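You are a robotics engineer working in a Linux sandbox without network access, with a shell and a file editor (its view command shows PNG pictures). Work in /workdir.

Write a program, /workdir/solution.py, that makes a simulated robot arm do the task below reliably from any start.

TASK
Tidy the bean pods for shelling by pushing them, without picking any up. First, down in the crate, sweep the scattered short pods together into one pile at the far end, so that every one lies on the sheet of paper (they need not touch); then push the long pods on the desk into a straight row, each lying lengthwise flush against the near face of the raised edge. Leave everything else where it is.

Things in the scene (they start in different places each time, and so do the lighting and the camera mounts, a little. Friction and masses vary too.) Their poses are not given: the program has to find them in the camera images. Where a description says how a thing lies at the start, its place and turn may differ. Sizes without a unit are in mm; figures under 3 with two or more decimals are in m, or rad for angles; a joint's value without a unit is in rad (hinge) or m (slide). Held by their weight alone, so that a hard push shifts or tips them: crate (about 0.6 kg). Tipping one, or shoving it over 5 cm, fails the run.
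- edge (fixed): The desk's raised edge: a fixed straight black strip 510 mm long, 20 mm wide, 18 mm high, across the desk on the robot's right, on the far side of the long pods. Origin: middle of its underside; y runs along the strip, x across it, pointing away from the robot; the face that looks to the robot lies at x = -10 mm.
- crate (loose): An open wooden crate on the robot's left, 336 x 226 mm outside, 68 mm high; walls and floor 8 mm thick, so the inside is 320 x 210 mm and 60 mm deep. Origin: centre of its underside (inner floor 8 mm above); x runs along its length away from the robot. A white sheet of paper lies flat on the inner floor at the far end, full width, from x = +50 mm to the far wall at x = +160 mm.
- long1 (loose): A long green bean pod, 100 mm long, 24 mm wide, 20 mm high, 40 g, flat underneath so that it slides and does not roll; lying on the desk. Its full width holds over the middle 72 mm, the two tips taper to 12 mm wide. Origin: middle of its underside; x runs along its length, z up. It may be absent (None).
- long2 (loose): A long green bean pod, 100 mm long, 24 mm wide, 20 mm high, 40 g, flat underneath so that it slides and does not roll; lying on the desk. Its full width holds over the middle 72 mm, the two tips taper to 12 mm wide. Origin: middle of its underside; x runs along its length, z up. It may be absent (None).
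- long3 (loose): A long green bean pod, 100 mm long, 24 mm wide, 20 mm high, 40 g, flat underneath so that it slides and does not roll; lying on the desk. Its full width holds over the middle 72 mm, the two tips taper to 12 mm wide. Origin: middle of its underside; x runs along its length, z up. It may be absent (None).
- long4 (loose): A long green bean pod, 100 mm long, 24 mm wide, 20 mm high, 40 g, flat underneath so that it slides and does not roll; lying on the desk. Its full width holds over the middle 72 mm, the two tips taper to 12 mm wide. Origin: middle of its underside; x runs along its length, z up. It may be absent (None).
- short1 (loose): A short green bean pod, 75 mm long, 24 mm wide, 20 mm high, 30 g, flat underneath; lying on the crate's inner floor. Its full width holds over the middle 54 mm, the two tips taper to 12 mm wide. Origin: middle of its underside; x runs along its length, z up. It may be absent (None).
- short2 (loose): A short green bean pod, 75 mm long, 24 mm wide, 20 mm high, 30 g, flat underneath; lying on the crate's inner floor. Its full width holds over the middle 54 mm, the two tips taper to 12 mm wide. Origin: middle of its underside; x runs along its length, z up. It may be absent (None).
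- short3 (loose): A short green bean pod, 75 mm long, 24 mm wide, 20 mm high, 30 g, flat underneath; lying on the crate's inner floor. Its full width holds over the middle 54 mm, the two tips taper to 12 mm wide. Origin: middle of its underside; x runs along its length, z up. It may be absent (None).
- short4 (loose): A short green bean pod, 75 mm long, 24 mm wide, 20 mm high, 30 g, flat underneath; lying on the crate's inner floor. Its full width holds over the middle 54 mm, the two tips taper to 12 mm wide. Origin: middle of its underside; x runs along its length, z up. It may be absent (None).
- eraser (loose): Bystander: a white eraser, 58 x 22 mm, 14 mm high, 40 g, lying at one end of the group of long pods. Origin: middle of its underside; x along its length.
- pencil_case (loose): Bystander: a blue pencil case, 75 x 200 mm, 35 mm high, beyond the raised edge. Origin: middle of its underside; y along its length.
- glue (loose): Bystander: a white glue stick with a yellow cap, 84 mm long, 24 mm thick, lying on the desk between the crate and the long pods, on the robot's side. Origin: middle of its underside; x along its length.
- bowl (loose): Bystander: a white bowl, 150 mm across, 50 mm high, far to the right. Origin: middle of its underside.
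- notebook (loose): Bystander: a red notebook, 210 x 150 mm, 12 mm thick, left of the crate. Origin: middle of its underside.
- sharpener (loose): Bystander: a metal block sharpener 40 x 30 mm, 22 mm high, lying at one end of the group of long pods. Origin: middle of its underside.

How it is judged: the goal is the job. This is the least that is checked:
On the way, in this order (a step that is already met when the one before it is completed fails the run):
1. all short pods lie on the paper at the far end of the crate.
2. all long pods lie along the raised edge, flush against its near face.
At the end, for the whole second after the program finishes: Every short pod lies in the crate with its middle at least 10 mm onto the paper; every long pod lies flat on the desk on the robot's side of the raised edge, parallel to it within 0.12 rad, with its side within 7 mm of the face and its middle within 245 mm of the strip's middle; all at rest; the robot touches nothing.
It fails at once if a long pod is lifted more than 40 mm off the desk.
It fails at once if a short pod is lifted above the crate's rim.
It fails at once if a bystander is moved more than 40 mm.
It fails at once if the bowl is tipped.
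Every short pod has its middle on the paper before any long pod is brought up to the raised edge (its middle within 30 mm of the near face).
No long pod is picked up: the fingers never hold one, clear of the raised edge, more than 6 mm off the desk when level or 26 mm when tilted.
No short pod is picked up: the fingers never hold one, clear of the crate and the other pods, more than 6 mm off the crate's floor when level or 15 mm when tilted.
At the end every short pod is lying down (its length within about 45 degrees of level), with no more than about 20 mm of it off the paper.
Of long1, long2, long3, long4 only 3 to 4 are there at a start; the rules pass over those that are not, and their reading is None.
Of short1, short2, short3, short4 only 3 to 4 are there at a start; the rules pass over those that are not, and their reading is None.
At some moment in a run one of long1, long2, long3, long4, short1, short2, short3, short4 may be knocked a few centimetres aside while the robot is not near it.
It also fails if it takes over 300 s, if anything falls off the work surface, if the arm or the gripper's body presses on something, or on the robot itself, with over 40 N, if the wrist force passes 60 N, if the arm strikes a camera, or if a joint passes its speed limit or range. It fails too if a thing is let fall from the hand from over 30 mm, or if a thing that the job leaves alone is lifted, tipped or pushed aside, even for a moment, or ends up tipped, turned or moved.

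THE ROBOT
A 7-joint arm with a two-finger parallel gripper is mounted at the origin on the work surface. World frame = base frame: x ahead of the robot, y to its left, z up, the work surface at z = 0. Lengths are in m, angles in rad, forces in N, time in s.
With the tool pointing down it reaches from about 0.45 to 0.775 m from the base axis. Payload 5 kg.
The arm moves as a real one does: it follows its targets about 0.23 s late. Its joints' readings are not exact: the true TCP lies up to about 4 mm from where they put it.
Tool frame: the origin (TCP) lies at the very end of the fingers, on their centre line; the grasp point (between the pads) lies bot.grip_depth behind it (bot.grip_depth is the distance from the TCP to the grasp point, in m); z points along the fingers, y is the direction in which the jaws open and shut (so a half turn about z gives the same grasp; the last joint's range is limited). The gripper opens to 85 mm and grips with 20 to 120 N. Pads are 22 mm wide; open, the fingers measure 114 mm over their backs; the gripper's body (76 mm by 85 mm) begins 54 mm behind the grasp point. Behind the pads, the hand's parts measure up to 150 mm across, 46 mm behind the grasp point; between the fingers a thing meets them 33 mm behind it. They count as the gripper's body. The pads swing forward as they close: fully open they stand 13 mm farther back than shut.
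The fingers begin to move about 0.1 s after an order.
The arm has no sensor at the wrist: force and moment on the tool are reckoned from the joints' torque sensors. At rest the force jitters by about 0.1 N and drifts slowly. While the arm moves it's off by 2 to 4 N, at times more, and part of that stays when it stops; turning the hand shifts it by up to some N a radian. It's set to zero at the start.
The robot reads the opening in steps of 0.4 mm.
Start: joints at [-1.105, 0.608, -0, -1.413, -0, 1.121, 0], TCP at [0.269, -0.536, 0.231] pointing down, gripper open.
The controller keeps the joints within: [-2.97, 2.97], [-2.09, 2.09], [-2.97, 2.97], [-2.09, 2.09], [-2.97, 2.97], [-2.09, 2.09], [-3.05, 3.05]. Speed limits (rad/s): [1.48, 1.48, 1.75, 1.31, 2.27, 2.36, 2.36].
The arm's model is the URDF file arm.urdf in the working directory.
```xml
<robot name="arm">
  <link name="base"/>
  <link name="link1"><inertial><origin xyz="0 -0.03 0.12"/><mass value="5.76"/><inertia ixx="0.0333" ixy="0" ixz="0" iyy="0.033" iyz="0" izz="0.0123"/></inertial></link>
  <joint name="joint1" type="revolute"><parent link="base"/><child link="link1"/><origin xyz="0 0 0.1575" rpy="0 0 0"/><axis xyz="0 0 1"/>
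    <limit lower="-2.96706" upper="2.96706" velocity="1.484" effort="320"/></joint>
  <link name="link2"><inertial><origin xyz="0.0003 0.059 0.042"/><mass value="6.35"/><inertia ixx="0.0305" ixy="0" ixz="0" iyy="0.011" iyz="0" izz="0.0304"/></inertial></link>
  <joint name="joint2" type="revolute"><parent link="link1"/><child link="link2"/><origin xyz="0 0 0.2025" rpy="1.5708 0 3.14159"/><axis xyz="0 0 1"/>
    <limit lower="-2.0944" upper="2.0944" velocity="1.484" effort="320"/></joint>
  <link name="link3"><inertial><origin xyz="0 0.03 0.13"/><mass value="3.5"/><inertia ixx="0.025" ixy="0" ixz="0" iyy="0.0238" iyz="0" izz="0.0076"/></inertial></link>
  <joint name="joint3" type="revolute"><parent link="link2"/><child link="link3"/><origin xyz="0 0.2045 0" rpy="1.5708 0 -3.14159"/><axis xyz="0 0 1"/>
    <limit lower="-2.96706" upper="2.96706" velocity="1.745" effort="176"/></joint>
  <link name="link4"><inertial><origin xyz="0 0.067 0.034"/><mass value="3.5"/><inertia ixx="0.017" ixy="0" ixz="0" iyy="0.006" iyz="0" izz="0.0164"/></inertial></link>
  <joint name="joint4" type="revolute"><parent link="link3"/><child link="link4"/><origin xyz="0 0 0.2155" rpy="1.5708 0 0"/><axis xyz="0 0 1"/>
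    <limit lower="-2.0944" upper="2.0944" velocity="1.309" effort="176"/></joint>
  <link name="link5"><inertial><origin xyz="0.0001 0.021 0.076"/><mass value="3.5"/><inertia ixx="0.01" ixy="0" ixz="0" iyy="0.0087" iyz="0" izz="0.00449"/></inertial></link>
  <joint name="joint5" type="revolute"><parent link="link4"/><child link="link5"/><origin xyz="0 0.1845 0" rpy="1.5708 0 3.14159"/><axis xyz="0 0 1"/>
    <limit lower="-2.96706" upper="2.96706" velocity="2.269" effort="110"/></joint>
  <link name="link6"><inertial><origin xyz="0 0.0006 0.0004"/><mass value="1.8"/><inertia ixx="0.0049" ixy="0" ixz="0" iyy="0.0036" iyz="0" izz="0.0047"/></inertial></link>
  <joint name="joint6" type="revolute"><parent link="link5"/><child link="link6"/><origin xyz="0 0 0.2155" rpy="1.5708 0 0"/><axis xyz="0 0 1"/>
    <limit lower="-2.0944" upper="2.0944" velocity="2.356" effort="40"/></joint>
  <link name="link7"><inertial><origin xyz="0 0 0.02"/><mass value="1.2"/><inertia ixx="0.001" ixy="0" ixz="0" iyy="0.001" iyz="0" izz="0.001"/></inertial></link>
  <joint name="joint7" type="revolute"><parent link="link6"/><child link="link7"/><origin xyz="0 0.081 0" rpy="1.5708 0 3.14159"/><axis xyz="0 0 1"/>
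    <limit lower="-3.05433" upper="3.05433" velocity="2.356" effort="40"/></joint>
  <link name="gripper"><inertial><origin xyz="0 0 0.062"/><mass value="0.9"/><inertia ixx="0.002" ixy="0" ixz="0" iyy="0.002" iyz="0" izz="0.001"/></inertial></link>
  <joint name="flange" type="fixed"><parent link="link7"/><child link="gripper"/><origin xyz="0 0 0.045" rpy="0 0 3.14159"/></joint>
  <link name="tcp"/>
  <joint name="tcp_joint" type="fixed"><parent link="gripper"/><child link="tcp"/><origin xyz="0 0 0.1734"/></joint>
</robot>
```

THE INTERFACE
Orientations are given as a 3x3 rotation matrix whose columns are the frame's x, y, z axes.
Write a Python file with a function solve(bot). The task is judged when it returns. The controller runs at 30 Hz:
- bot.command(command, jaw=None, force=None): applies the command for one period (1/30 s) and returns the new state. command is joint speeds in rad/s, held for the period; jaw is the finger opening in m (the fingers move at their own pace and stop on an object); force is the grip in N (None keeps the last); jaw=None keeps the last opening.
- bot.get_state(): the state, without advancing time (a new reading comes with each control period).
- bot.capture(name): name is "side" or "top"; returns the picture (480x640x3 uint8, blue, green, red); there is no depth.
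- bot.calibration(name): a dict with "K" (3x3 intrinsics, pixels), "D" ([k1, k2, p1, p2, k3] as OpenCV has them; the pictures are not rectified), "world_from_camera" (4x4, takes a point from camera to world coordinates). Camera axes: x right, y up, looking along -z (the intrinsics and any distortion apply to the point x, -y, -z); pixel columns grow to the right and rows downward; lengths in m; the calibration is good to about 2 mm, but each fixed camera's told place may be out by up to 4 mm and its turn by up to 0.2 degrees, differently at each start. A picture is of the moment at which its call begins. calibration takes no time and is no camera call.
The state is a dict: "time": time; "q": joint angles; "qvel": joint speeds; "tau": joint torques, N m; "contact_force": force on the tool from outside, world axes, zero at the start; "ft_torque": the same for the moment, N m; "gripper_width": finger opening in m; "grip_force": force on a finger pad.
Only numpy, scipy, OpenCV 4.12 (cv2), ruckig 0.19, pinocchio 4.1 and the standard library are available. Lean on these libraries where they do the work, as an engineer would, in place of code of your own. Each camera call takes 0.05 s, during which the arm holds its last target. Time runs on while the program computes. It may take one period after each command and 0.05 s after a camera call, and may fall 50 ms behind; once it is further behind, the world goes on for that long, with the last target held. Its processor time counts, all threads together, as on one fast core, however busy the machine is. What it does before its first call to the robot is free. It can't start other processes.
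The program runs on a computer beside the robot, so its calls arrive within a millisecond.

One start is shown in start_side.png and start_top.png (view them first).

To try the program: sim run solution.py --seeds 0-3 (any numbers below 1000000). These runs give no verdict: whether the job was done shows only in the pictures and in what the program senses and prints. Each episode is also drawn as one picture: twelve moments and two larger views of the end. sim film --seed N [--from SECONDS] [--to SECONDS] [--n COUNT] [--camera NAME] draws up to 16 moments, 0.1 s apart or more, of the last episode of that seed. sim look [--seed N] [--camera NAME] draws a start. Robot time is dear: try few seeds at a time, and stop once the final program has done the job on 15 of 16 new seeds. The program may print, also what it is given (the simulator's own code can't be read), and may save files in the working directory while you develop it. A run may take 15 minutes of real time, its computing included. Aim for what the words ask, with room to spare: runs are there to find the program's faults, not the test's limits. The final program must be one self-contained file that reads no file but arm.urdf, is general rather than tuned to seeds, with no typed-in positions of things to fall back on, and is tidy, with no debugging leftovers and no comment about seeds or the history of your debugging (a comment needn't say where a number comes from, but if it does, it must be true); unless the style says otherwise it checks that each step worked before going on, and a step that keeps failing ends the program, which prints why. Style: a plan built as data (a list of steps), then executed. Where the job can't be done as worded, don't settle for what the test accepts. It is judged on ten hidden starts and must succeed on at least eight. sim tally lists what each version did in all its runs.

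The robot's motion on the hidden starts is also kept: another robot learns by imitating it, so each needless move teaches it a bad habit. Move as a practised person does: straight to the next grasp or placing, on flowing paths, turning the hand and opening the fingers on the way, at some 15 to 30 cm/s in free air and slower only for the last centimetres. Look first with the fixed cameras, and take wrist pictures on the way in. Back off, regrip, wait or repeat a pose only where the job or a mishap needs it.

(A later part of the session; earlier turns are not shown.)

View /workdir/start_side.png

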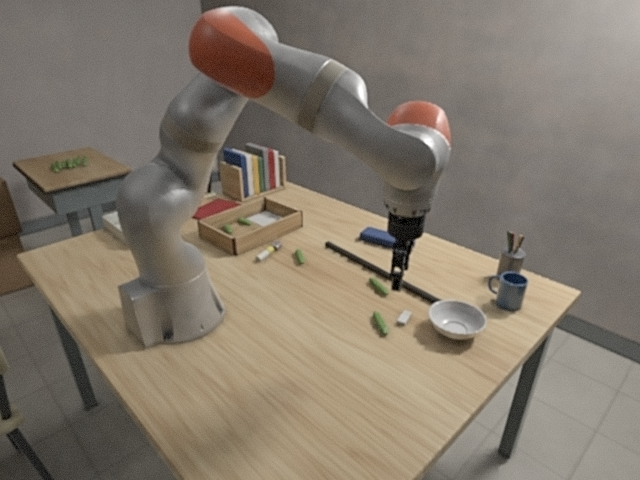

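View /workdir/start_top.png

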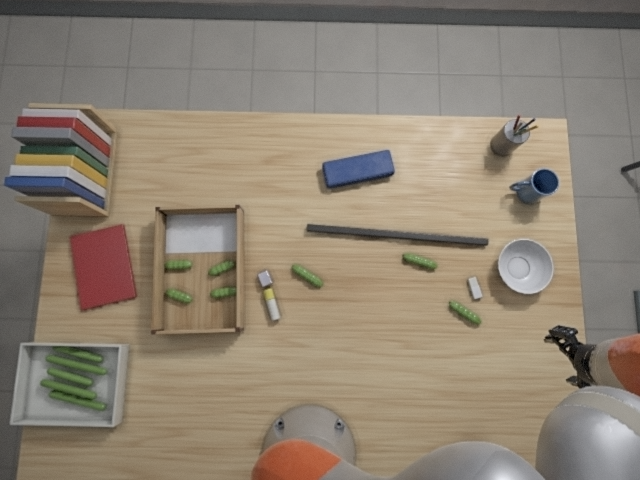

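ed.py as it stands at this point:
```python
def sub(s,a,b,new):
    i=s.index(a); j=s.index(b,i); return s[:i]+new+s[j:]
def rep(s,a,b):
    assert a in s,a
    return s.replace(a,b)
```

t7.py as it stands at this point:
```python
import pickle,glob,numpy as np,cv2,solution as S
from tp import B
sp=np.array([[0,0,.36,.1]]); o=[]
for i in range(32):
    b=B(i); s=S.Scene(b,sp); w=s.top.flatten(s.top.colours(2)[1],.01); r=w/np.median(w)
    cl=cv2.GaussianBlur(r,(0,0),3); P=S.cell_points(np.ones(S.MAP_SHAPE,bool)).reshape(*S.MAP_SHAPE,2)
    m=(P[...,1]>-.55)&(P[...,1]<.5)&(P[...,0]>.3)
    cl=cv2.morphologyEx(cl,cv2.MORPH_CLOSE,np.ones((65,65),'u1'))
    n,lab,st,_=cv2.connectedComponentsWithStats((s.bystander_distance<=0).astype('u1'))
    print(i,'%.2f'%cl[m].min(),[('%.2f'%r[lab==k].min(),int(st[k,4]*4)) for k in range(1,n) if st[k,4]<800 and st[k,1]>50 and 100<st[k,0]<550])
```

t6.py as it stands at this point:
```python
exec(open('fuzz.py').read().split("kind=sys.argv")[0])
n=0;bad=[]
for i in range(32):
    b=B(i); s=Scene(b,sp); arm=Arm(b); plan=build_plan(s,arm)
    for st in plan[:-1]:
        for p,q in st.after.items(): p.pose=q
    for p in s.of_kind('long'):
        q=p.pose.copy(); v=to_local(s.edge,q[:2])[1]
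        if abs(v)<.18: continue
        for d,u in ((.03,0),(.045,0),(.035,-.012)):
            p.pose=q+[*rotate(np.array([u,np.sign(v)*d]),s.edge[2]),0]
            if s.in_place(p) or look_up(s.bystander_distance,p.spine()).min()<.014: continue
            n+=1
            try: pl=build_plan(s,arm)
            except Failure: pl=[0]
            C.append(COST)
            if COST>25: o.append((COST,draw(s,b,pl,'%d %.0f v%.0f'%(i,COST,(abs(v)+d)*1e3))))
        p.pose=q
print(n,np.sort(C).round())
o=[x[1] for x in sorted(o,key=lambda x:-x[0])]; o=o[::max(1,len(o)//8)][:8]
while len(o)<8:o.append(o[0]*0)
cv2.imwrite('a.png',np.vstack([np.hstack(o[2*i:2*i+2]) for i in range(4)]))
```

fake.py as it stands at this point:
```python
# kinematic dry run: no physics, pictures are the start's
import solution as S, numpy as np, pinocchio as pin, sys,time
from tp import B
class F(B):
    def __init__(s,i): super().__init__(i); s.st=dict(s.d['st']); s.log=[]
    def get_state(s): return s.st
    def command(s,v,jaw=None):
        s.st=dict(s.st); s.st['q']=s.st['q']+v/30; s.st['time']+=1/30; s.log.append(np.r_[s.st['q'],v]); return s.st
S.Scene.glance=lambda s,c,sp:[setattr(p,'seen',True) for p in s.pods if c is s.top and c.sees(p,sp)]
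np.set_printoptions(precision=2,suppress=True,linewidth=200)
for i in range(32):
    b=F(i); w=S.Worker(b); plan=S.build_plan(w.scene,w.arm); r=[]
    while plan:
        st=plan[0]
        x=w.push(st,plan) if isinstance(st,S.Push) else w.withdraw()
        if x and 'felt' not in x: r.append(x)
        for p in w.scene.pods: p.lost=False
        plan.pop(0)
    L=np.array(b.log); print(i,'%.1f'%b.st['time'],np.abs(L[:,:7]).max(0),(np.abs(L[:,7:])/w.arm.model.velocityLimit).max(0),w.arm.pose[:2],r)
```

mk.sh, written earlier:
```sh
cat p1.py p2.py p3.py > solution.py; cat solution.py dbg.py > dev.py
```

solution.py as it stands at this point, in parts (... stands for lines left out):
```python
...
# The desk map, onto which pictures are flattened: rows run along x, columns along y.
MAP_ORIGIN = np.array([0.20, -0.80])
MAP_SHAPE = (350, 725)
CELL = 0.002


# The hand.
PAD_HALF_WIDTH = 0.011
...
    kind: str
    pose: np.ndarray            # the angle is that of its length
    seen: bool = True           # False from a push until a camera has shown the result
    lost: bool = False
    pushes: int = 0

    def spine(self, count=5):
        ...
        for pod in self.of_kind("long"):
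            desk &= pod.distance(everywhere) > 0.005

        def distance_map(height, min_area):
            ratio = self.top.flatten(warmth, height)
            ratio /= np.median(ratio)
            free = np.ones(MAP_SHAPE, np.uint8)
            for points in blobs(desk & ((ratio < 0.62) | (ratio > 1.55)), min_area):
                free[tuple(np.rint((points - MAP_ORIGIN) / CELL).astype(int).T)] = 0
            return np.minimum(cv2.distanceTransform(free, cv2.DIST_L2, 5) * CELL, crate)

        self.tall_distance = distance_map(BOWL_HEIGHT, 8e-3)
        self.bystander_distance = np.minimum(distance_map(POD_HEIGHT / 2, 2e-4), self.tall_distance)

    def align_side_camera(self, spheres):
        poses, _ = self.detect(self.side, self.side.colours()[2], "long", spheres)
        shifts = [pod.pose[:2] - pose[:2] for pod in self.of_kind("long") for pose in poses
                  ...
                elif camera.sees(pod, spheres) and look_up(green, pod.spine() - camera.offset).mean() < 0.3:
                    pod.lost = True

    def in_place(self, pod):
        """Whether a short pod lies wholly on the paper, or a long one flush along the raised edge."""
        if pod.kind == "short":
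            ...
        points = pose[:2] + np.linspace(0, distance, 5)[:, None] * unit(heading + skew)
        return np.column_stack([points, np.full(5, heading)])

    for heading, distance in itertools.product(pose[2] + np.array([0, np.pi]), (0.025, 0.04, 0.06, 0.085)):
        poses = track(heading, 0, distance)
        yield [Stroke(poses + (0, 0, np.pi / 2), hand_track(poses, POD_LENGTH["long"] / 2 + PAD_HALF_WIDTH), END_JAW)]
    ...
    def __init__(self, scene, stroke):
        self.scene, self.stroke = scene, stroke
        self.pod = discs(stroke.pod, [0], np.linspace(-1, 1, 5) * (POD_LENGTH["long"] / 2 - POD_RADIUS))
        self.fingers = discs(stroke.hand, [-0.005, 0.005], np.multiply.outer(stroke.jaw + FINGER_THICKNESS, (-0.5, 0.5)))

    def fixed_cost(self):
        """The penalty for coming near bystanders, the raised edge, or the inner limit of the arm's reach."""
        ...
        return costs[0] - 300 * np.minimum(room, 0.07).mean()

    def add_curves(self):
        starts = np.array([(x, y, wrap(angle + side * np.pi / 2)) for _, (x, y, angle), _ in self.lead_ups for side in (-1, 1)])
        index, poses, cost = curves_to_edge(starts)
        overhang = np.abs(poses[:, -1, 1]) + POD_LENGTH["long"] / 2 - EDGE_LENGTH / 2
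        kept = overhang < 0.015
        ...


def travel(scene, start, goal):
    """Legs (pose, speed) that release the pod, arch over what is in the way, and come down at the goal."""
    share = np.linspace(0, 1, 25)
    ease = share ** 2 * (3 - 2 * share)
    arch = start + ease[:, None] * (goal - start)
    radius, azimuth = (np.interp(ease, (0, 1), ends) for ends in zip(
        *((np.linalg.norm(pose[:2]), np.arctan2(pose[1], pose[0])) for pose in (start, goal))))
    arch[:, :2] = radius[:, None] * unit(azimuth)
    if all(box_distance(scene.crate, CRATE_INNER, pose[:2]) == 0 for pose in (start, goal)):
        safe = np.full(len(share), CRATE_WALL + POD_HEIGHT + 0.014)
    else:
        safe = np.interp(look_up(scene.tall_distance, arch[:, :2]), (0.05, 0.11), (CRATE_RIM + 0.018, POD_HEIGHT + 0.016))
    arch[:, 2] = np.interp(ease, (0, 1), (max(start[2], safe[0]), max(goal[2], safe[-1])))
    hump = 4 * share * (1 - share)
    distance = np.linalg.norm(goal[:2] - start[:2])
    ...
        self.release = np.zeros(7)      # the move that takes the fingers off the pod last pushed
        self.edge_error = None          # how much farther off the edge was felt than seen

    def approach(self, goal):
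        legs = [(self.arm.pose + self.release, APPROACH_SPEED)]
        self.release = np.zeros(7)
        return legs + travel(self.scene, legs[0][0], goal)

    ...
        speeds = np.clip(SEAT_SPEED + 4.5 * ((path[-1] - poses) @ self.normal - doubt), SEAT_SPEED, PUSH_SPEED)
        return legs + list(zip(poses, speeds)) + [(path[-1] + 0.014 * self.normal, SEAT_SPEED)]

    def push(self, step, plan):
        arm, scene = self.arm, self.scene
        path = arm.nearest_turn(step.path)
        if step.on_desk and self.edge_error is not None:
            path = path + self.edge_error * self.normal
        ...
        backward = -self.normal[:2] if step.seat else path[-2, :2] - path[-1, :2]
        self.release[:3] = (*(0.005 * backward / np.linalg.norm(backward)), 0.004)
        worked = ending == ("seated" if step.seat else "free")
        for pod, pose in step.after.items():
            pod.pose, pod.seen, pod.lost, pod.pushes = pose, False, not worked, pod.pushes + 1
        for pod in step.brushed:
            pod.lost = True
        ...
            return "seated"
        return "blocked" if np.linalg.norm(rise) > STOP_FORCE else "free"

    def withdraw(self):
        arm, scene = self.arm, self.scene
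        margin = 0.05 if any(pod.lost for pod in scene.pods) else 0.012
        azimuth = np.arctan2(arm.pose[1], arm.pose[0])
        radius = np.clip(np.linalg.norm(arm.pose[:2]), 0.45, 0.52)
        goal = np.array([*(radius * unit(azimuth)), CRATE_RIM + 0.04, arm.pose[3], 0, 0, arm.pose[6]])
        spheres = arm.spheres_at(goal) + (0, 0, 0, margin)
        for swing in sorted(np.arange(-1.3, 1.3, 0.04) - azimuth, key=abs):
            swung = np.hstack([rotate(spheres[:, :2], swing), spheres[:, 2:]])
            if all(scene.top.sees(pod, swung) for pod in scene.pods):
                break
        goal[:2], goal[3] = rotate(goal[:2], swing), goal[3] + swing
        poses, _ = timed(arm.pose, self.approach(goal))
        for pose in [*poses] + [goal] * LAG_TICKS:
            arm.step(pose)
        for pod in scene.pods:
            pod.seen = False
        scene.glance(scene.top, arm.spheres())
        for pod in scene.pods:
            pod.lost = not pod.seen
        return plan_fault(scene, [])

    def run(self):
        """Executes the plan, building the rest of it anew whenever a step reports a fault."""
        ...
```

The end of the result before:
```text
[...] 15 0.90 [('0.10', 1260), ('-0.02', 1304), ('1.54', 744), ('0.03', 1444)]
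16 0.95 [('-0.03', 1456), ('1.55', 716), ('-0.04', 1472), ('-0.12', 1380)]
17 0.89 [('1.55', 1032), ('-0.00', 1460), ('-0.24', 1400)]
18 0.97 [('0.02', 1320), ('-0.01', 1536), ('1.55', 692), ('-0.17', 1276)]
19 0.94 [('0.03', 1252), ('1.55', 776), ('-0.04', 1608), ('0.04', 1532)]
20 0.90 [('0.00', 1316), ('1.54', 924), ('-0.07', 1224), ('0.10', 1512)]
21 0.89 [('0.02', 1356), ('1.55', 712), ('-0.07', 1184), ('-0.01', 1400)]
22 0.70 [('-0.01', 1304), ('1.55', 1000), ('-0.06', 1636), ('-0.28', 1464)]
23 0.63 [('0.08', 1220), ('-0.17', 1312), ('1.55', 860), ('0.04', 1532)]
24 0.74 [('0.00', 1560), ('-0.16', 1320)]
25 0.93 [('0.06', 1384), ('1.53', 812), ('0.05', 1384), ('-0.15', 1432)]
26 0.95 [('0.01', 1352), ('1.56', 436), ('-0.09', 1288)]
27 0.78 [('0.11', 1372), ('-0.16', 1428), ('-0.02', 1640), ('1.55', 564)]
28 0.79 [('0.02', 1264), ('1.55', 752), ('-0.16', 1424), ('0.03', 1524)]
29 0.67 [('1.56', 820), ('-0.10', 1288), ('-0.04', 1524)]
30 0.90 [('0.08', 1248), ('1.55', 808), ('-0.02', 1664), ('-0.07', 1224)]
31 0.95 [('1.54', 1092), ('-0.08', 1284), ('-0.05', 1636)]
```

```bash
cd /workdir; python - <<'E'
from ed import *
s=open('p1.py').read()
s=sub(s,"        def distance_map(","        self.tall_distance =",'''        def distance_map(height, min_area):
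            """Bystanders are paler or yellower than wood. Glare is pale too, but has no colourless core."""
            ratio = self.top.flatten(warmth, height)
            ratio /= np.median(ratio)
            pale = blobs(desk & (ratio < 0.6 * np.clip(desk_level(ratio), 0.65, 1)), min_area)
            yellow = blobs(desk & (ratio > 1.55), min_area)
            free = np.ones(MAP_SHAPE, np.uint8)
            for points in yellow + [points for points in pale if look_up(ratio, points).min() < 0.33]:
                free[tuple(np.rint((points - MAP_ORIGIN) / CELL).astype(int).T)] = 0
            return np.minimum(cv2.distanceTransform(free, cv2.DIST_L2, 5) * CELL, crate)

''')
s=rep(s,"CELL = 0.002\n\n\n","CELL = 0.002\n\n")
s=rep(s,"    lost: bool = False\n","    lost: bool = False          # its pose is in doubt, and a clear view is needed\n")
s=rep(s,"""    def in_place(self, pod):""","""    def zone(self, kind):
        \"\"\"Points all over the ground on which pods of a kind may lie.\"\"\"
        grid = np.array(list(itertools.product(np.linspace(-1, 1, 7), repeat=2)))
        if kind == "short":
            return to_world(self.crate, grid * CRATE_INNER)
        return to_world(self.edge, grid * (0.12, EDGE_LENGTH / 2 + 0.05) - (0.12, 0))

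    def in_place(self, pod):""")
open('p1.py','w').write(s)
s=open('p2.py').read()
s=rep(s,"(0.025, 0.04, 0.06, 0.085)","(0.014, 0.026, 0.04, 0.06, 0.085)")
s=rep(s,"""        self.fingers = discs(stroke.hand, [-0.005, 0.005], np.multiply.outer(stroke.jaw + FINGER_THICKNESS, (-0.5, 0.5)))
""","""        apart = np.multiply.outer(stroke.jaw + FINGER_THICKNESS, (-0.5, 0.5))
        self.fingers = discs(stroke.hand, [-0.005, 0.005], apart)
""")
s=rep(s,"""        starts = np.array([(x, y, wrap(angle + side * np.pi / 2)) for _, (x, y, angle), _ in self.lead_ups for side in (-1, 1)])
""","""        \"\"\"Lists the curved pushes, from either side of the pod, that can follow each lead-up.\"\"\"
        starts = np.array([(x, y, wrap(angle + side * np.pi / 2))
                           for _, (x, y, angle), _ in self.lead_ups for side in (-1, 1)])
""")
open('p2.py','w').write(s)
s=open('p3.py').read()
s=sub(s,"    def withdraw(self","        goal[:2], goal[3] =",'''    def withdraw(self):
        """Swings the arm just far enough to bare the pods; after a fruitless look, all the ground they may be on."""
        arm, scene = self.arm, self.scene
        wanted = [pod.spine() for pod in scene.pods] + [scene.zone(kind) for kind in self.missing]
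        margin = POD_RADIUS + (0.04 if any(pod.lost for pod in scene.pods) else 0.012)
        azimuth = np.arctan2(arm.pose[1], arm.pose[0])
        radius = np.clip(np.linalg.norm(arm.pose[:2]), 0.45, 0.52)
        goal = np.array([*(radius * unit(azimuth)), CRATE_RIM + 0.04, arm.pose[3], 0, 0, arm.pose[6]])
        spheres = arm.spheres_at(goal) + (0, 0, 0, margin)

        def hidden_count(swing):
            swung = np.hstack([rotate(spheres[:, :2], swing), spheres[:, 2:]])
            return scene.top.hidden(np.vstack(wanted), swung).sum()

        swing = min(np.arange(-1.3, 1.3, 0.04) - azimuth, key=lambda swing: (hidden_count(swing), abs(swing)))
''')
s=rep(s,"""            pod.lost = not pod.seen
        return""","""            pod.lost = not pod.seen
        self.missing = {pod.kind for pod in scene.pods if pod.lost}
        return""")
s=rep(s,"""than seen
""","""than seen
        self.missing = set()            # the kinds of pod that the last clear look failed to find
""")
s=rep(s,"""        for pod, pose in step.after.items():
            pod.pose""","""        early = np.linalg.norm(arm.pose[:2] - path[0, :2]) < np.linalg.norm(arm.pose[:2] - path[-1, :2])
        for pod, pose in (step.before if early and not worked else step.after).items():
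            pod.pose""")
s=rep(s,"""        safe = np.interp(look_up(scene.tall_distance, arch[:, :2]), (0.05, 0.11), (CRATE_RIM + 0.018, POD_HEIGHT + 0.016))
""","""        room = look_up(scene.tall_distance, arch[:, :2])
        safe = np.interp(room, (0.05, 0.11), (CRATE_RIM + 0.018, POD_HEIGHT + 0.016))
""")
s=rep(s,"""    radius, azimuth = (np.interp(ease, (0, 1), ends) for ends in zip(
        *((np.linalg.norm(pose[:2]), np.arctan2(pose[1], pose[0])) for pose in (start, goal))))
""","""    ends = np.array([start[:2], goal[:2]])
    radius = np.interp(ease, (0, 1), np.linalg.norm(ends, axis=1))
    azimuth = np.interp(ease, (0, 1), np.arctan2(ends[:, 1], ends[:, 0]))
""")
s=rep(s,'"""Legs (pose, speed) that release the pod, arch over what is in the way, and come down at the goal."""','"""Legs (pose, speed) that rise, arch round the base over what is in the way, and end above the goal."""')
s=rep(s,"""    def approach(self, goal):
""","""    def approach(self, goal):
        \"\"\"Legs that leave the last pod and travel to above the goal.\"\"\"
""")
s=rep(s,"""    def push(self, step, plan):
""","""    def push(self, step, plan):
        \"\"\"Travels to the step's start, checking the plan against the cameras on the way, and pushes.\"\"\"
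""")
open('p3.py','w').write(s)
E
sh mk.sh; awk 'length>120{print FNR": "length}' solution.py; python t7.py | cut -c1-120 | head -32; python t6.py; python fake.py | awk '{print $1,$2,$NF}' | tr '\n' ';'; sed -n '385,800p' solution.py
```

```text
544: 121
0 0.75 [('0.07', 1284), ('1.56', 712), ('-0.15', 1324)]
1 0.90 [('0.05', 1204), ('1.54', 692), ('0.02', 1556), ('-0.12', 1192)]
2 0.95 [('0.02', 1328), ('1.56', 780), ('-0.06', 1300), ('-0.01', 1596)]
3 0.94 [('-0.04', 1396), ('1.51', 1140), ('-0.05', 1452), ('-0.20', 1324)]
4 0.94 [('0.07', 1268), ('1.55', 840), ('-0.06', 1184), ('-0.01', 1608)]
5 0.74 [('-0.05', 1412), ('1.55', 716), ('-0.07', 1556), ('-0.25', 1336)]
6 0.96 [('0.03', 1300), ('1.55', 840), ('0.03', 1500), ('-0.09', 1272)]
7 0.86 [('-0.02', 1344), ('1.55', 708), ('-0.06', 1652), ('-0.18', 1384)]
8 0.97 [('0.12', 1192), ('1.55', 772), ('-0.16', 1412), ('0.05', 1488)]
9 0.81 [('0.09', 1240), ('1.55', 832), ('-0.01', 1504), ('0.00', 1100)]
10 0.92 [('0.04', 1272), ('-0.02', 1564), ('1.55', 708), ('-0.12', 1280)]
11 0.90 [('0.07', 1388), ('0.08', 1280), ('1.54', 936), ('-0.04', 1180)]
12 0.83 [('0.01', 1388), ('1.55', 732), ('-0.03', 1532), ('1.54', 268), ('-0.11', 1184)]
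13 0.90 [('-0.03', 1416), ('1.55', 792), ('-0.04', 1576), ('-0.20', 1404)]
14 0.60 [('-0.07', 1408), ('1.55', 1108), ('-0.32', 1328), ('-0.07', 1516)]
15 0.90 [('0.10', 1236), ('-0.02', 1264), ('1.54', 744), ('0.03', 1436)]
16 0.95 [('-0.03', 1412), ('1.55', 716), ('-0.04', 1424), ('-0.12', 1336)]
17 0.89 [('1.55', 1032), ('-0.00', 1436), ('-0.24', 1380)]
18 0.97 [('0.02', 1304), ('-0.01', 1492), ('1.55', 692), ('-0.17', 1244)]
19 0.94 [('0.03', 1220), ('1.55', 776), ('-0.04', 1472), ('0.04', 1460)]
20 0.90 [('0.00', 1300), ('1.54', 924), ('-0.07', 1200), ('0.10', 1476)]
21 0.89 [('0.02', 1276), ('1.55', 712), ('-0.07', 1148), ('-0.01', 1372)]
22 0.70 [('-0.01', 1276), ('1.55', 1000), ('-0.06', 1604), ('-0.28', 1412)]
23 0.63 [('0.08', 1188), ('-0.17', 1292), ('1.55', 860), ('0.04', 1488)]
24 0.74 [('0.00', 1524), ('-0.16', 1296)]
25 0.93 [('0.06', 1308), ('1.53', 812), ('0.05', 1332), ('-0.15', 1404)]
26 0.95 [('0.01', 1332), ('1.56', 436), ('-0.09', 1248)]
27 0.78 [('0.11', 1304), ('-0.16', 1308), ('-0.02', 1556), ('1.55', 564)]
28 0.79 [('0.02', 1240), ('1.55', 752), ('-0.16', 1404), ('0.03', 1484)]
29 0.67 [('1.56', 820), ('-0.10', 1268), ('-0.04', 1496)]
30 0.90 [('0.08', 1216), ('1.55', 808), ('-0.02', 1484), ('-0.07', 1216)]
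31 0.95 [('1.54', 1092), ('-0.08', 1256), ('-0.05', 1600)]
78 [  7.   7.   7.   8.   8.   8.   8.   8.   8.   8.   8.   8.   9.   9.
   9.   9.   9.   9.   9.   9.   9.  10.  10.  10.  10.  10.  11.  16.
  17.  18.  19.  19.  19.  19.  19.  19.  19.  19.  19.  19.  20.  20.
  20.  21.  21.  21.  21.  22.  22.  23.  23.  24.  24.  24.  24.  24.
  25.  25.  25.  26.  26.  26.  27.  27.  27.  27.  28.  28.  29.  30.
  31.  32.  54. 214. 999. 999. 999. 999.]
0 29.2 [];1 29.1 [];2 26.8 [];3 41.1 [];4 29.3 [];5 30.7 [];6 37.8 [];7 35.2 [];8 38.5 [];9 39.2 [];10 39.0 [];11 33.3 [];12 40.2 [];13 37.0 [];14 38.5 [];15 28.6 [];16 29.6 [];17 29.4 [];18 28.8 [];19 38.3 [];20 32.7 [];21 27.0 [];22 34.9 [];23 38.4 [];24 31.2 [];25 27.7 [];26 32.8 [];27 29.3 [];28 29.0 [];29 29.2 [];30 33.7 [];31 34.9 [];                    pod.lost = True

    def zone(self, kind):
        """Points all over the ground on which pods of a kind may lie."""
        grid = np.array(list(itertools.product(np.linspace(-1, 1, 7), repeat=2)))
        if kind == "short":
            return to_world(self.crate, grid * CRATE_INNER)
        return to_world(self.edge, grid * (0.12, EDGE_LENGTH / 2 + 0.05) - (0.12, 0))

    def in_place(self, pod):
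        """Whether a short pod lies wholly on the paper, or a long one flush along the raised edge."""
        if pod.kind == "short":
            return to_local(self.crate, pod.spine())[:, 0].min() - POD_RADIUS > PAPER_START
        across, along, angle = pose_to_local(self.edge, pod.pose)
        return (-POD_RADIUS - 0.003 < across < 0 and abs(wrap(angle - np.pi / 2, np.pi)) < 0.08
                and abs(along) < EDGE_LENGTH / 2 - 0.03)


# ---------------------------------------------------------------- planning

# Routes are weighed in seconds of work, to which penalties for risk are added.
SHIFT_COST, FORBIDDEN = 3.5, 1000.0
HAND_MARGIN = 0.016         # the room wanted between the hand and a bystander


@dataclass
class Push:
    """A step: lower the fingers at the first hand pose of the path, and push along it."""
    name: str
    path: np.ndarray
    before: dict                    # pod -> the pose in which the step expects it
    after: dict                     # pod -> the pose in which the step leaves it
    seat: bool = False              # the push ends by feeling the pod meet the raised edge
    tight: bool = False             # there is little room where the fingers come down
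    brushed: list = field(default_factory=list)         # other pods that the step may well shift
    neighbours: dict = field(default_factory=dict)      # pod in the row -> the pose to keep clear of

    @property
    def on_desk(self):
        return all(pod.kind == "long" for pod in self.before)

    def crowded_by(self, pod):
        """Whether a pod in the row has come nearer than was planned to the place this step fills."""
        if pod not in self.neighbours:
            return False
        (place,) = self.after.values()
        planned, now = (np.linalg.norm(pose[:2] - place[:2]) for pose in (self.neighbours[pod], pod.pose))
        return now < min(planned - 0.009, POD_LENGTH["long"] + 0.03)


@dataclass
class Withdraw:
    """A step: move the arm out of the top camera's way, and check every pod."""
    name: str = "withdraw and check"


def lane_of(lead, local):
    """The lead pod and, in order, those ahead that it can be steered squarely onto."""
    lane = [lead]
    for pod in sorted(local, key=lambda pod: local[pod][0]):
        ahead, aside = local[pod][:2] - local[lane[-1]][:2]
        if ahead > 0 and abs(aside) < 0.026 + 0.25 * np.clip(ahead - 4 * POD_RADIUS, 0, 0.04):
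            lane.append(pod)
    return lane


def lane_sweep(scene, lead, pods):
    """One sweep along the crate, from behind the lead pod, that gathers those ahead of it in its lane."""
    local = {pod: pose_to_local(scene.crate, pod.pose) for pod in pods}
    lane = lane_of(lead, local)
    crosswise = {pod: abs(np.sin(local[pod][2])) > 0.5 for pod in lane}
    depths = np.array([2 * POD_RADIUS if crosswise[pod] else POD_LENGTH["short"] for pod in lane])
    if crosswise[lead]:
        y = local[lead][1]
        jaw, most_lean = np.interp(abs(y), (0.050, 0.060), (SHORT_JAW, 0.8 * SHORT_JAW)), 0.19
    else:
        jaw, most_lean, y = END_JAW, 0.35, min(to_local(scene.crate, lead.spine(2)), key=lambda end: end[0])[1]

    # Near a wall the wrist leans inward, so that the knuckles clear the rim, and the outer finger leads,
    # so that the pod does not swing out past it.
    toe_in = -np.sign(y) * np.interp(abs(y), (0.045, 0.058), (0, 0.2)) * crosswise[lead]
    rise = CRATE_RIM - CRATE_WALL - TIP_HEIGHT
    upright = CRATE_INNER - (0.020, KNUCKLE_REACH + jaw / 2) - 0.010
    limit = upright + most_lean * rise
    off_centre = np.clip(y, -limit[1], limit[1]) - y

    def hand(x, y):
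        point = np.clip((x - PAD_HALF_WIDTH, y + off_centre), -limit, limit)
        lean = (np.clip(point, -upright, upright) - point) / rise
        return [*to_world(scene.crate, point), CRATE_WALL + TIP_HEIGHT, scene.crate[2] + toe_in,
                *rotate(lean, scene.crate[2]), jaw]

    def blocked(x):
        ahead = np.linspace(-STANDOFF - PAD_HALF_WIDTH, PAD_HALF_WIDTH, 4)
        aside = np.linspace(-1, 1, 9) * (jaw / 2 + FINGER_THICKNESS)
        fingers = discs(np.array([hand(x, y)])[:, [0, 1, 3]], ahead, aside)
        return min(pod.distance(fingers).min() for pod in pods) < 0

    contact = local[lead][0]
    while contact > -CRATE_INNER[0] and blocked(contact):
        contact -= 0.002
    stop = np.clip(CRATE_INNER[0] - 0.018 - depths.sum(), max(PAPER_START, contact) + 0.012, 0.108)
    stations = [(contact - STANDOFF, y), (contact, y)]
    # The lead pod is steered into line with the next one, and the lane then to its side of the pile;
    # the less so, the farther the wall keeps the fingers from the pod's middle.
    skew = np.interp(abs(off_centre), (0.0, 0.008), (0.22, 0.05))
    if len(lane) > 1 and contact + 0.01 < (meet := local[lane[1]][0] - 3 * POD_RADIUS) < stop - 0.01:
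        room = skew * (meet - contact)
        y += np.clip(local[lane[1]][1] - y, -room, room)
        stations.append((meet, y))
    room = 0.7 * skew * (stop - stations[-1][0])
    y += np.clip(np.copysign(POD_LENGTH["short"] / 2 + 0.0055, y) - y, -room, room)
    stations.append((stop, y))

    after = {pod: pose_to_world(scene.crate, np.array([x, y, np.pi / 2 if crosswise[pod] else 0.0]))
             for pod, x in zip(lane, stop + np.cumsum(depths) - depths / 2)}
    brushed = [pod for pod in pods if pod not in lane and not scene.in_place(pod)
               and abs(local[pod][1] - np.interp(local[pod][0], *np.transpose(stations))) < 0.9 * POD_LENGTH["short"]]
    return Push(f"sweep {len(lane)} short pod(s) onto the paper", np.array([hand(*point) for point in stations]),
                {pod: pod.pose for pod in lane}, after, brushed=brushed,
                tight=contact - STANDOFF - PAD_HALF_WIDTH < -upright[0])


def plan_short_pods(scene):
    """Sweeps for the short pods that are off the paper; the lane nearest the long pods comes last."""
    pods, sweeps = scene.of_kind("short"), []
    while waiting := [pod for pod in pods if not scene.in_place(pod)]:
        lead = min(waiting, key=lambda pod: to_local(scene.crate, pod.pose[:2])[0])
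        sweeps.append(lane_sweep(scene, lead, pods))
        pods = [pod for pod in pods if pod not in sweeps[-1].after]
    if len(sweeps) == 2 and not sweeps[0].brushed:
        sweeps.sort(key=lambda sweep: -to_local(scene.crate, sweep.path[0, :2])[1])
    return sweeps


def curves_to_edge(starts):
    """Pushes on a pod's side that end with it flush: a turn, a straight run, a turn and a run-in.

    Poses are in the edge's frame, and their angle is the heading of the push. The pod may also be
    pushed a little askew, which the fingers' friction allows. Returns, for each curve, the index of
    its start, its poses, and its cost in seconds with penalties for tight turns and skew.
    """
    grid = np.meshgrid(np.arange(len(starts)), np.append(np.radians(np.arange(-75, 76, 15)), np.nan),
                       np.radians([-22, -11, 0, 11, 22]), [0.075, 0.055, 0.035], indexing="ij")
    index, middle, skew, radius = (values.ravel() for values in grid)
    first = starts[index, 2]
    middle = np.where(np.isnan(middle), first, middle)
    run_in = 0.008

    def turn(begin, end):
        headings = begin[:, None] + (end - begin)[:, None] * np.linspace(0, 1, 7)
        course = unit(headings + skew[:, None] - np.pi / 2)
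        return (course - course[:, :1]) * (radius * np.sign(end - begin))[:, None, None], headings

    (shift1, headings1), (shift2, headings2) = turn(first, middle), turn(middle, 0 * middle)
    rest = -POD_RADIUS - run_in - starts[index, 0] - shift1[:, -1, 0] - shift2[:, -1, 0]
    forward = np.cos(middle + skew)
    run = rest / np.maximum(forward, 0.1)
    turning = np.abs(middle - first) + np.abs(middle)
    usable = (np.abs(first) < 2.3) & (forward > 0.1) & (run > -3 * run_in) & (run < 0.3) & (np.abs(middle - first) < 2.3)
    cramped, run = np.maximum(-run - run_in, 0), np.maximum(run, 0)
    arc1 = starts[index, None, :2] + shift1
    straight = arc1[:, -1:] + np.linspace(0.2, 0.8, 4)[:, None] * (run[:, None] * unit(middle + skew))[:, None]
    arc2 = (arc1[:, -1] + run[:, None] * unit(middle + skew))[:, None] + shift2
    flush = arc2[:, -1:] * (0, 1) + (-POD_RADIUS, 0)
    headings = np.hstack([headings1, np.repeat(middle[:, None], 4, 1), headings2, headings2[:, -1:]])
    poses = np.dstack([np.hstack([arc1, straight, arc2, flush]), headings])
    poses[..., 0] = np.minimum(poses[..., 0], -POD_RADIUS)
    cost = ((run + turning * radius) / PUSH_SPEED + 0.3 * turning + 5.0 * skew ** 2 + 1000 * cramped
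            + turning * np.select([radius < 0.05, radius < 0.07], [3.0, 0.5]))
    return index[usable], poses[usable], cost[usable]


def hand_track(poses, reach, standoff=STANDOFF):
    """The hand's planar poses as it comes up to a pod and pushes it, from 'reach' behind its middle."""
    hand = poses.copy()
    hand[..., :2] -= reach * unit(poses[..., 2])
    start = hand[..., :1, :].copy()
    start[..., :2] -= standoff * unit(start[..., 2])
    return np.concatenate([start, hand], -2)


@dataclass
class Stroke:
    """Planar poses, in the edge's frame, of a long pod and of the hand that pushes it; or a batch of such."""
    pod: np.ndarray         # the angle is square to the pod's length
    hand: np.ndarray
    jaw: np.ndarray | float


def clearance(scene, layer, points):
    """Looks up a distance map at points in the edge's frame."""
    return look_up(layer, to_world(scene.edge.astype(np.float32), points))


def knuckle_clearance(scene, hand, jaw):
    knuckles = discs(hand, [0], np.multiply.outer(jaw / 2 + KNUCKLE_REACH - POD_RADIUS, (-1, 1)))
    return clearance(scene, scene.tall_distance, knuckles).min(1) - POD_RADIUS - 0.002


def side_stroke(scene, poses):
    """A push with both fingertips on the pod's side; they stand closer if the knuckles lack room."""
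    hand = hand_track(poses, POD_RADIUS + PAD_HALF_WIDTH)
    lacking = np.clip(HAND_MARGIN - knuckle_clearance(scene, hand, LONG_JAW), 0, 0.010)
    return Stroke(poses, hand, LONG_JAW - 2 * lacking)


def shifts(scene, pose):
    """Straight pushes that could free a long pod or bring it nearer its place; each a list of alternatives."""
    def track(heading, skew, distance):
        points = pose[:2] + np.linspace(0, distance, 5)[:, None] * unit(heading + skew)
        return np.column_stack([points, np.full(5, heading)])

    for heading, distance in itertools.product(pose[2] + np.array([0, np.pi]), (0.014, 0.026, 0.04, 0.06, 0.085)):
        poses = track(heading, 0, distance)
        yield [Stroke(poses + (0, 0, np.pi / 2), hand_track(poses, POD_LENGTH["long"] / 2 + PAD_HALF_WIDTH), END_JAW)]
    for heading, skew, distance in itertools.product(pose[2] + np.array([-1, 1]) * np.pi / 2,
                                                     (-0.45, 0, 0.45), (0.03, 0.06)):
        poses = track(heading, skew, distance)
        # In a narrow gap the open fingers stand astride the pod, and the flat of the rear one pushes.
        astride = hand_track(poses, POD_RADIUS - LONG_JAW / 2, 0.009) + (0, 0, np.pi / 2)
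        astride[:, :2] -= POD_RADIUS * np.tan(skew) * unit(heading + np.pi / 2)
        yield [side_stroke(scene, poses), Stroke(poses, astride, LONG_JAW)]


def shortfall(clearance, wanted):
    """Zero with the wanted clearance, one at a touch, and rising steeply beyond."""
    return (np.maximum(wanted - clearance, 0) / wanted) ** 2


class Footprints:
    """The ground that hand and pod cover in each of a batch of strokes, as the centres of discs."""

    def __init__(self, scene, stroke):
        self.scene, self.stroke = scene, stroke
        self.pod = discs(stroke.pod, [0], np.linspace(-1, 1, 5) * (POD_LENGTH["long"] / 2 - POD_RADIUS))
        apart = np.multiply.outer(stroke.jaw + FINGER_THICKNESS, (-0.5, 0.5))
        self.fingers = discs(stroke.hand, [-0.005, 0.005], apart)

    def fixed_cost(self):
        """The penalty for coming near bystanders, the raised edge, or the inner limit of the arm's reach."""
        scene, stroke = self.scene, self.stroke
        pod = clearance(scene, scene.bystander_distance, self.pod) - POD_RADIUS
        hand = np.minimum(clearance(scene, scene.bystander_distance, self.fingers).min(1) - FINGER_RADIUS,
                          knuckle_clearance(scene, stroke.hand, stroke.jaw))
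        strip = strip_distance(self.fingers).min(1) - FINGER_RADIUS
        reach = np.linalg.norm(discs(stroke.hand, [0], [0]) - to_local(scene.edge, np.zeros(2)), axis=-1).min(1)
        collides = (np.minimum(hand, strip) < 0.002) | (pod.min(1) < np.minimum(pod[:, :5].min(1) - 0.001, 0.002))
        return (FORBIDDEN * collides + 40 * shortfall(pod.min(1), np.clip(pod[:, :5].min(1), 0.004, 0.018))
                + 40 * shortfall(hand, HAND_MARGIN) + 60 * shortfall(strip, 0.009)
                + 10 * shortfall(0.006 - POD_RADIUS - self.pod[..., 0].max(1), 0.005) + shortfall(reach - 0.38, 0.04))

    def pod_cost(self, other):
        """The penalty for coming near another long pod where it lies now."""
        other = Pod("long", pose_to_local(self.scene.edge, other.pose).astype(np.float32))
        pod, fingers = other.distance(self.pod) - POD_RADIUS, other.distance(self.fingers) - FINGER_RADIUS
        landing = fingers[:, :4].min(1)
        return (8 * shortfall(pod.min(1), np.clip(pod[:, :5].min(1), 0.004, 0.012))
                + 6 * shortfall(fingers.min(1), 0.010) + 12 * shortfall(landing, 0.012) + FORBIDDEN * (landing < 0))

    def row_extent(self):
        """How far along the edge each stroke reaches, within the strip of desk that the finished row takes up."""
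        points = np.hstack([self.pod, self.fingers])
        aside = np.maximum(-POD_RADIUS - points[..., 0], 0) / (2 * POD_RADIUS + 0.006)
        reach = POD_RADIUS * (2 * np.sqrt(np.maximum(1 - aside ** 2, 0)) - 1)
        return (np.where(aside < 1, points[..., 1] - reach, np.inf).min(1),
                np.where(aside < 1, points[..., 1] + reach, -np.inf).max(1))


class Routes:
    """The ways to bring one long pod to the edge: a curved push, if need be after straight shifts."""

    def __init__(self, scene, pod, placed, with_shifts):
        self.scene, self.pod = scene, pod
        self.others = [other for other in scene.of_kind("long") if other is not pod]
        # A lead-up is (its shifts, the pose it leaves the pod in, its costs).
        self.lead_ups = [((), pose_to_local(scene.edge, pod.pose), np.zeros(1 + len(self.others)))]
        if with_shifts:
            self.lead_ups += self.extend(self.lead_ups[0])
        self.add_curves()
        if with_shifts and self.shortlist(placed)[1].min(initial=FORBIDDEN) > 4 * SHIFT_COST:
            for lead_up in sorted(self.lead_ups[1:], key=self.crowding)[:3]:
                self.lead_ups += self.extend(lead_up)
            self.add_curves()

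    def extend(self, lead_up):
        """The lead-ups that add one shift to the given one."""
        strokes, pose, costs = lead_up
        extended = []
        for alternatives in shifts(self.scene, pose):
            penalties = np.vstack([self.penalties(Footprints(self.scene, stroke)) for stroke in alternatives])
            penalties[1:, 0] += 2
            best = penalties.sum(1).argmin()
            stroke, added = alternatives[best], penalties[best]
            added[0] += SHIFT_COST + 20 * np.linalg.norm(stroke.pod[-1, :2] - pose[:2])
            if added[0] < FORBIDDEN:
                extended.append(((*strokes, stroke), stroke.pod[-1] + (0, 0, np.pi / 2), costs + added))
        return extended

    def crowding(self, lead_up):
        """Low for a cheap lead-up that leaves the pod in the open."""
        _, pose, costs = lead_up
        room = clearance(self.scene, self.scene.bystander_distance, Pod("long", pose).spine())
        return costs[0] - 300 * np.minimum(room, 0.07).mean()

    def add_curves(self):
        """Lists the curved pushes, from either side of the pod, that can follow each lead-up."""
        starts = np.array([(x, y, wrap(angle + side * np.pi / 2))
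                           for _, (x, y, angle), _ in self.lead_ups for side in (-1, 1)])
        index, poses, cost = curves_to_edge(starts)
        overhang = np.abs(poses[:, -1, 1]) + POD_LENGTH["long"] / 2 - EDGE_LENGTH / 2
        kept = overhang < 0.015
        self.lead_up, self.poses, self.place = index[kept] // 2, poses[kept], poses[kept, -1, 1]
        self.costs, self.shortlists = np.array([costs for _, _, costs in self.lead_ups])[self.lead_up], {}
        if kept.any():
            stroke = side_stroke(self.scene, self.poses)
            footprints = Footprints(self.scene, stroke)
            self.costs += self.penalties(footprints)
            self.costs[:, 0] += cost[kept] + 2 * shortfall(-overhang[kept], 0.006) + 100 * (LONG_JAW - stroke.jaw)
            self.low, self.high = footprints.row_extent()

    def penalties(self, footprints):
        """For each stroke, the penalty from fixed things and then that from each of the other pods."""
        return np.column_stack([footprints.fixed_cost()] + [footprints.pod_cost(other) for other in self.others])

    def shortlist(self, lying):
        """The cheapest route to each place along the edge, and its cost, with some pods still lying about."""
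        if lying not in self.shortlists:
            cost = self.costs @ [1, *(other in lying for other in self.others)]
            order = np.argsort(cost)
            _, firsts = np.unique(np.rint(self.place[order] / 0.005), return_index=True)
            self.shortlists[lying] = order[firsts], cost[order[firsts]]
        return self.shortlists[lying]

    def step(self, name, stroke, lying):
        edge = self.scene.edge
        jaw = np.ravel(stroke.jaw)[0]
        path = np.array([(x, y, TIP_HEIGHT, yaw, 0, 0, jaw) for x, y, yaw in pose_to_world(edge, stroke.hand)])
        before, after = (pose_to_world(edge, stroke.pod[k]) + (0, 0, np.pi / 2) for k in (0, -1))
        fingers = to_world(edge, Footprints(self.scene, stroke).fingers[0, :4])
        room = np.min([look_up(self.scene.bystander_distance, fingers), strip_distance(to_local(edge, fingers))]
                      + [pod.distance(fingers) for pod in [Pod("long", before), *lying]]) - FINGER_RADIUS
        return Push(name, path, {self.pod: before}, {self.pod: after}, tight=room < 0.009)

    def steps(self, route, lying, neighbours):
        push = self.step("push a long pod to the edge", side_stroke(self.scene, self.poses[route]), lying)
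        push.seat, push.neighbours = True, neighbours
        strokes = self.lead_ups[self.lead_up[route]][0]
        return [self.step("shift a long pod", stroke, lying) for stroke in strokes] + [push]


def best_row(routes, order, row, lying):
    """Cost and routes for pushing the pods in 'order' into the sequence 'row', by dynamic programming."""
    half = POD_LENGTH["long"] / 2
    lists = [routes[pod].shortlist(lying | frozenset(order[order.index(pod) + 1:])) for pod in row]
    total, links = lists[0][1], []
    for k in range(1, len(row)):
        right, left = routes[row[k - 1]], routes[row[k]]
        i, j = lists[k - 1][0], lists[k][0]
        if order.index(row[k]) > order.index(row[k - 1]):
            gap = left.low[j] - (right.place[i] + half)[:, None]
        else:
            gap = left.place[j] - half - right.high[i][:, None]
        table = total[:, None] + 6 * shortfall(gap, 0.014)
        links.append(table.argmin(0))
        total = table.min(0) + lists[k][1]
    picks = [total.argmin()]
    for link in reversed(links):
        picks.insert(0, link[picks[0]])
    return total.min(), {pod: indices[pick] for pod, (indices, _), pick in zip(row, lists, picks)}


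def row_plans(scene, waiting, hand_position, with_shifts):
    """The few cheapest choices of order, places and routes for the long pods, each as (cost, steps)."""
    placed = frozenset(scene.of_kind("long")) - frozenset(waiting)
    routes = {pod: Routes(scene, pod, placed, with_shifts) for pod in waiting}
    if not all(len(routes[pod].place) for pod in waiting):
        return []
    along = {pod: to_local(scene.edge, pod.pose[:2])[1] for pod in waiting}
    rows = [row for row in itertools.permutations(waiting)
            if all(along[a] < along[b] + 0.1 for a, b in itertools.combinations(row, 2))]
    options = []
    for order in itertools.permutations(waiting):
        stops = np.array([hand_position] + [pod.pose[:2] for pod in order])
        travel_time = np.linalg.norm(np.diff(stops, axis=0), axis=1).sum() / TRAVEL_SPEED
        cost, choice = min((best_row(routes, order, row, placed) for row in rows), key=lambda best: best[0])
        options.append((cost + travel_time, order, choice))
    plans = []
    for cost, order, choice in sorted(options, key=lambda option: option[0])[:6]:
        steps, neighbours = [], {pod: pod.pose for pod in placed}
        for k, pod in enumerate(order):
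            steps += routes[pod].steps(choice[pod], [*placed, *order[k + 1:]], dict(neighbours))
            neighbours.update(steps[-1].after)
        plans.append((cost, steps))
    return plans


def plan_long_pods(scene, arm, sweeps):
    """Pushes for the long pods that are not in the row, to follow the given sweeps in the crate."""
    waiting = [pod for pod in scene.of_kind("long") if not scene.in_place(pod)]
    if not waiting:
        return []
    hand_position = (sweeps[-1].path[-1] if sweeps else arm.pose)[:2]
    plans = row_plans(scene, waiting, hand_position, with_shifts=False)
    if not plans or plans[0][0] > 2 * len(waiting) + SHIFT_COST:
        plans = row_plans(scene, waiting, hand_position, with_shifts=True)
    if not plans or plans[0][0] > FORBIDDEN:
        raise Failure("a long pod lies where it cannot be pushed without disturbing other things")
    swept = [Pod("short", pose) for sweep in sweeps for pose in sweep.after.values()]

    def total_cost(plan):
        """It saves a detour if the swept pods can be checked from where the first long pod is pushed."""
        cost, steps = plan
        spheres = arm.spheres_at(steps[0].path[0] + 0.04 * UP) + (0, 0, 0, 0.010)
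        return cost + (0 if all(scene.top.sees(pod, spheres) for pod in swept) else SHIFT_COST)
```

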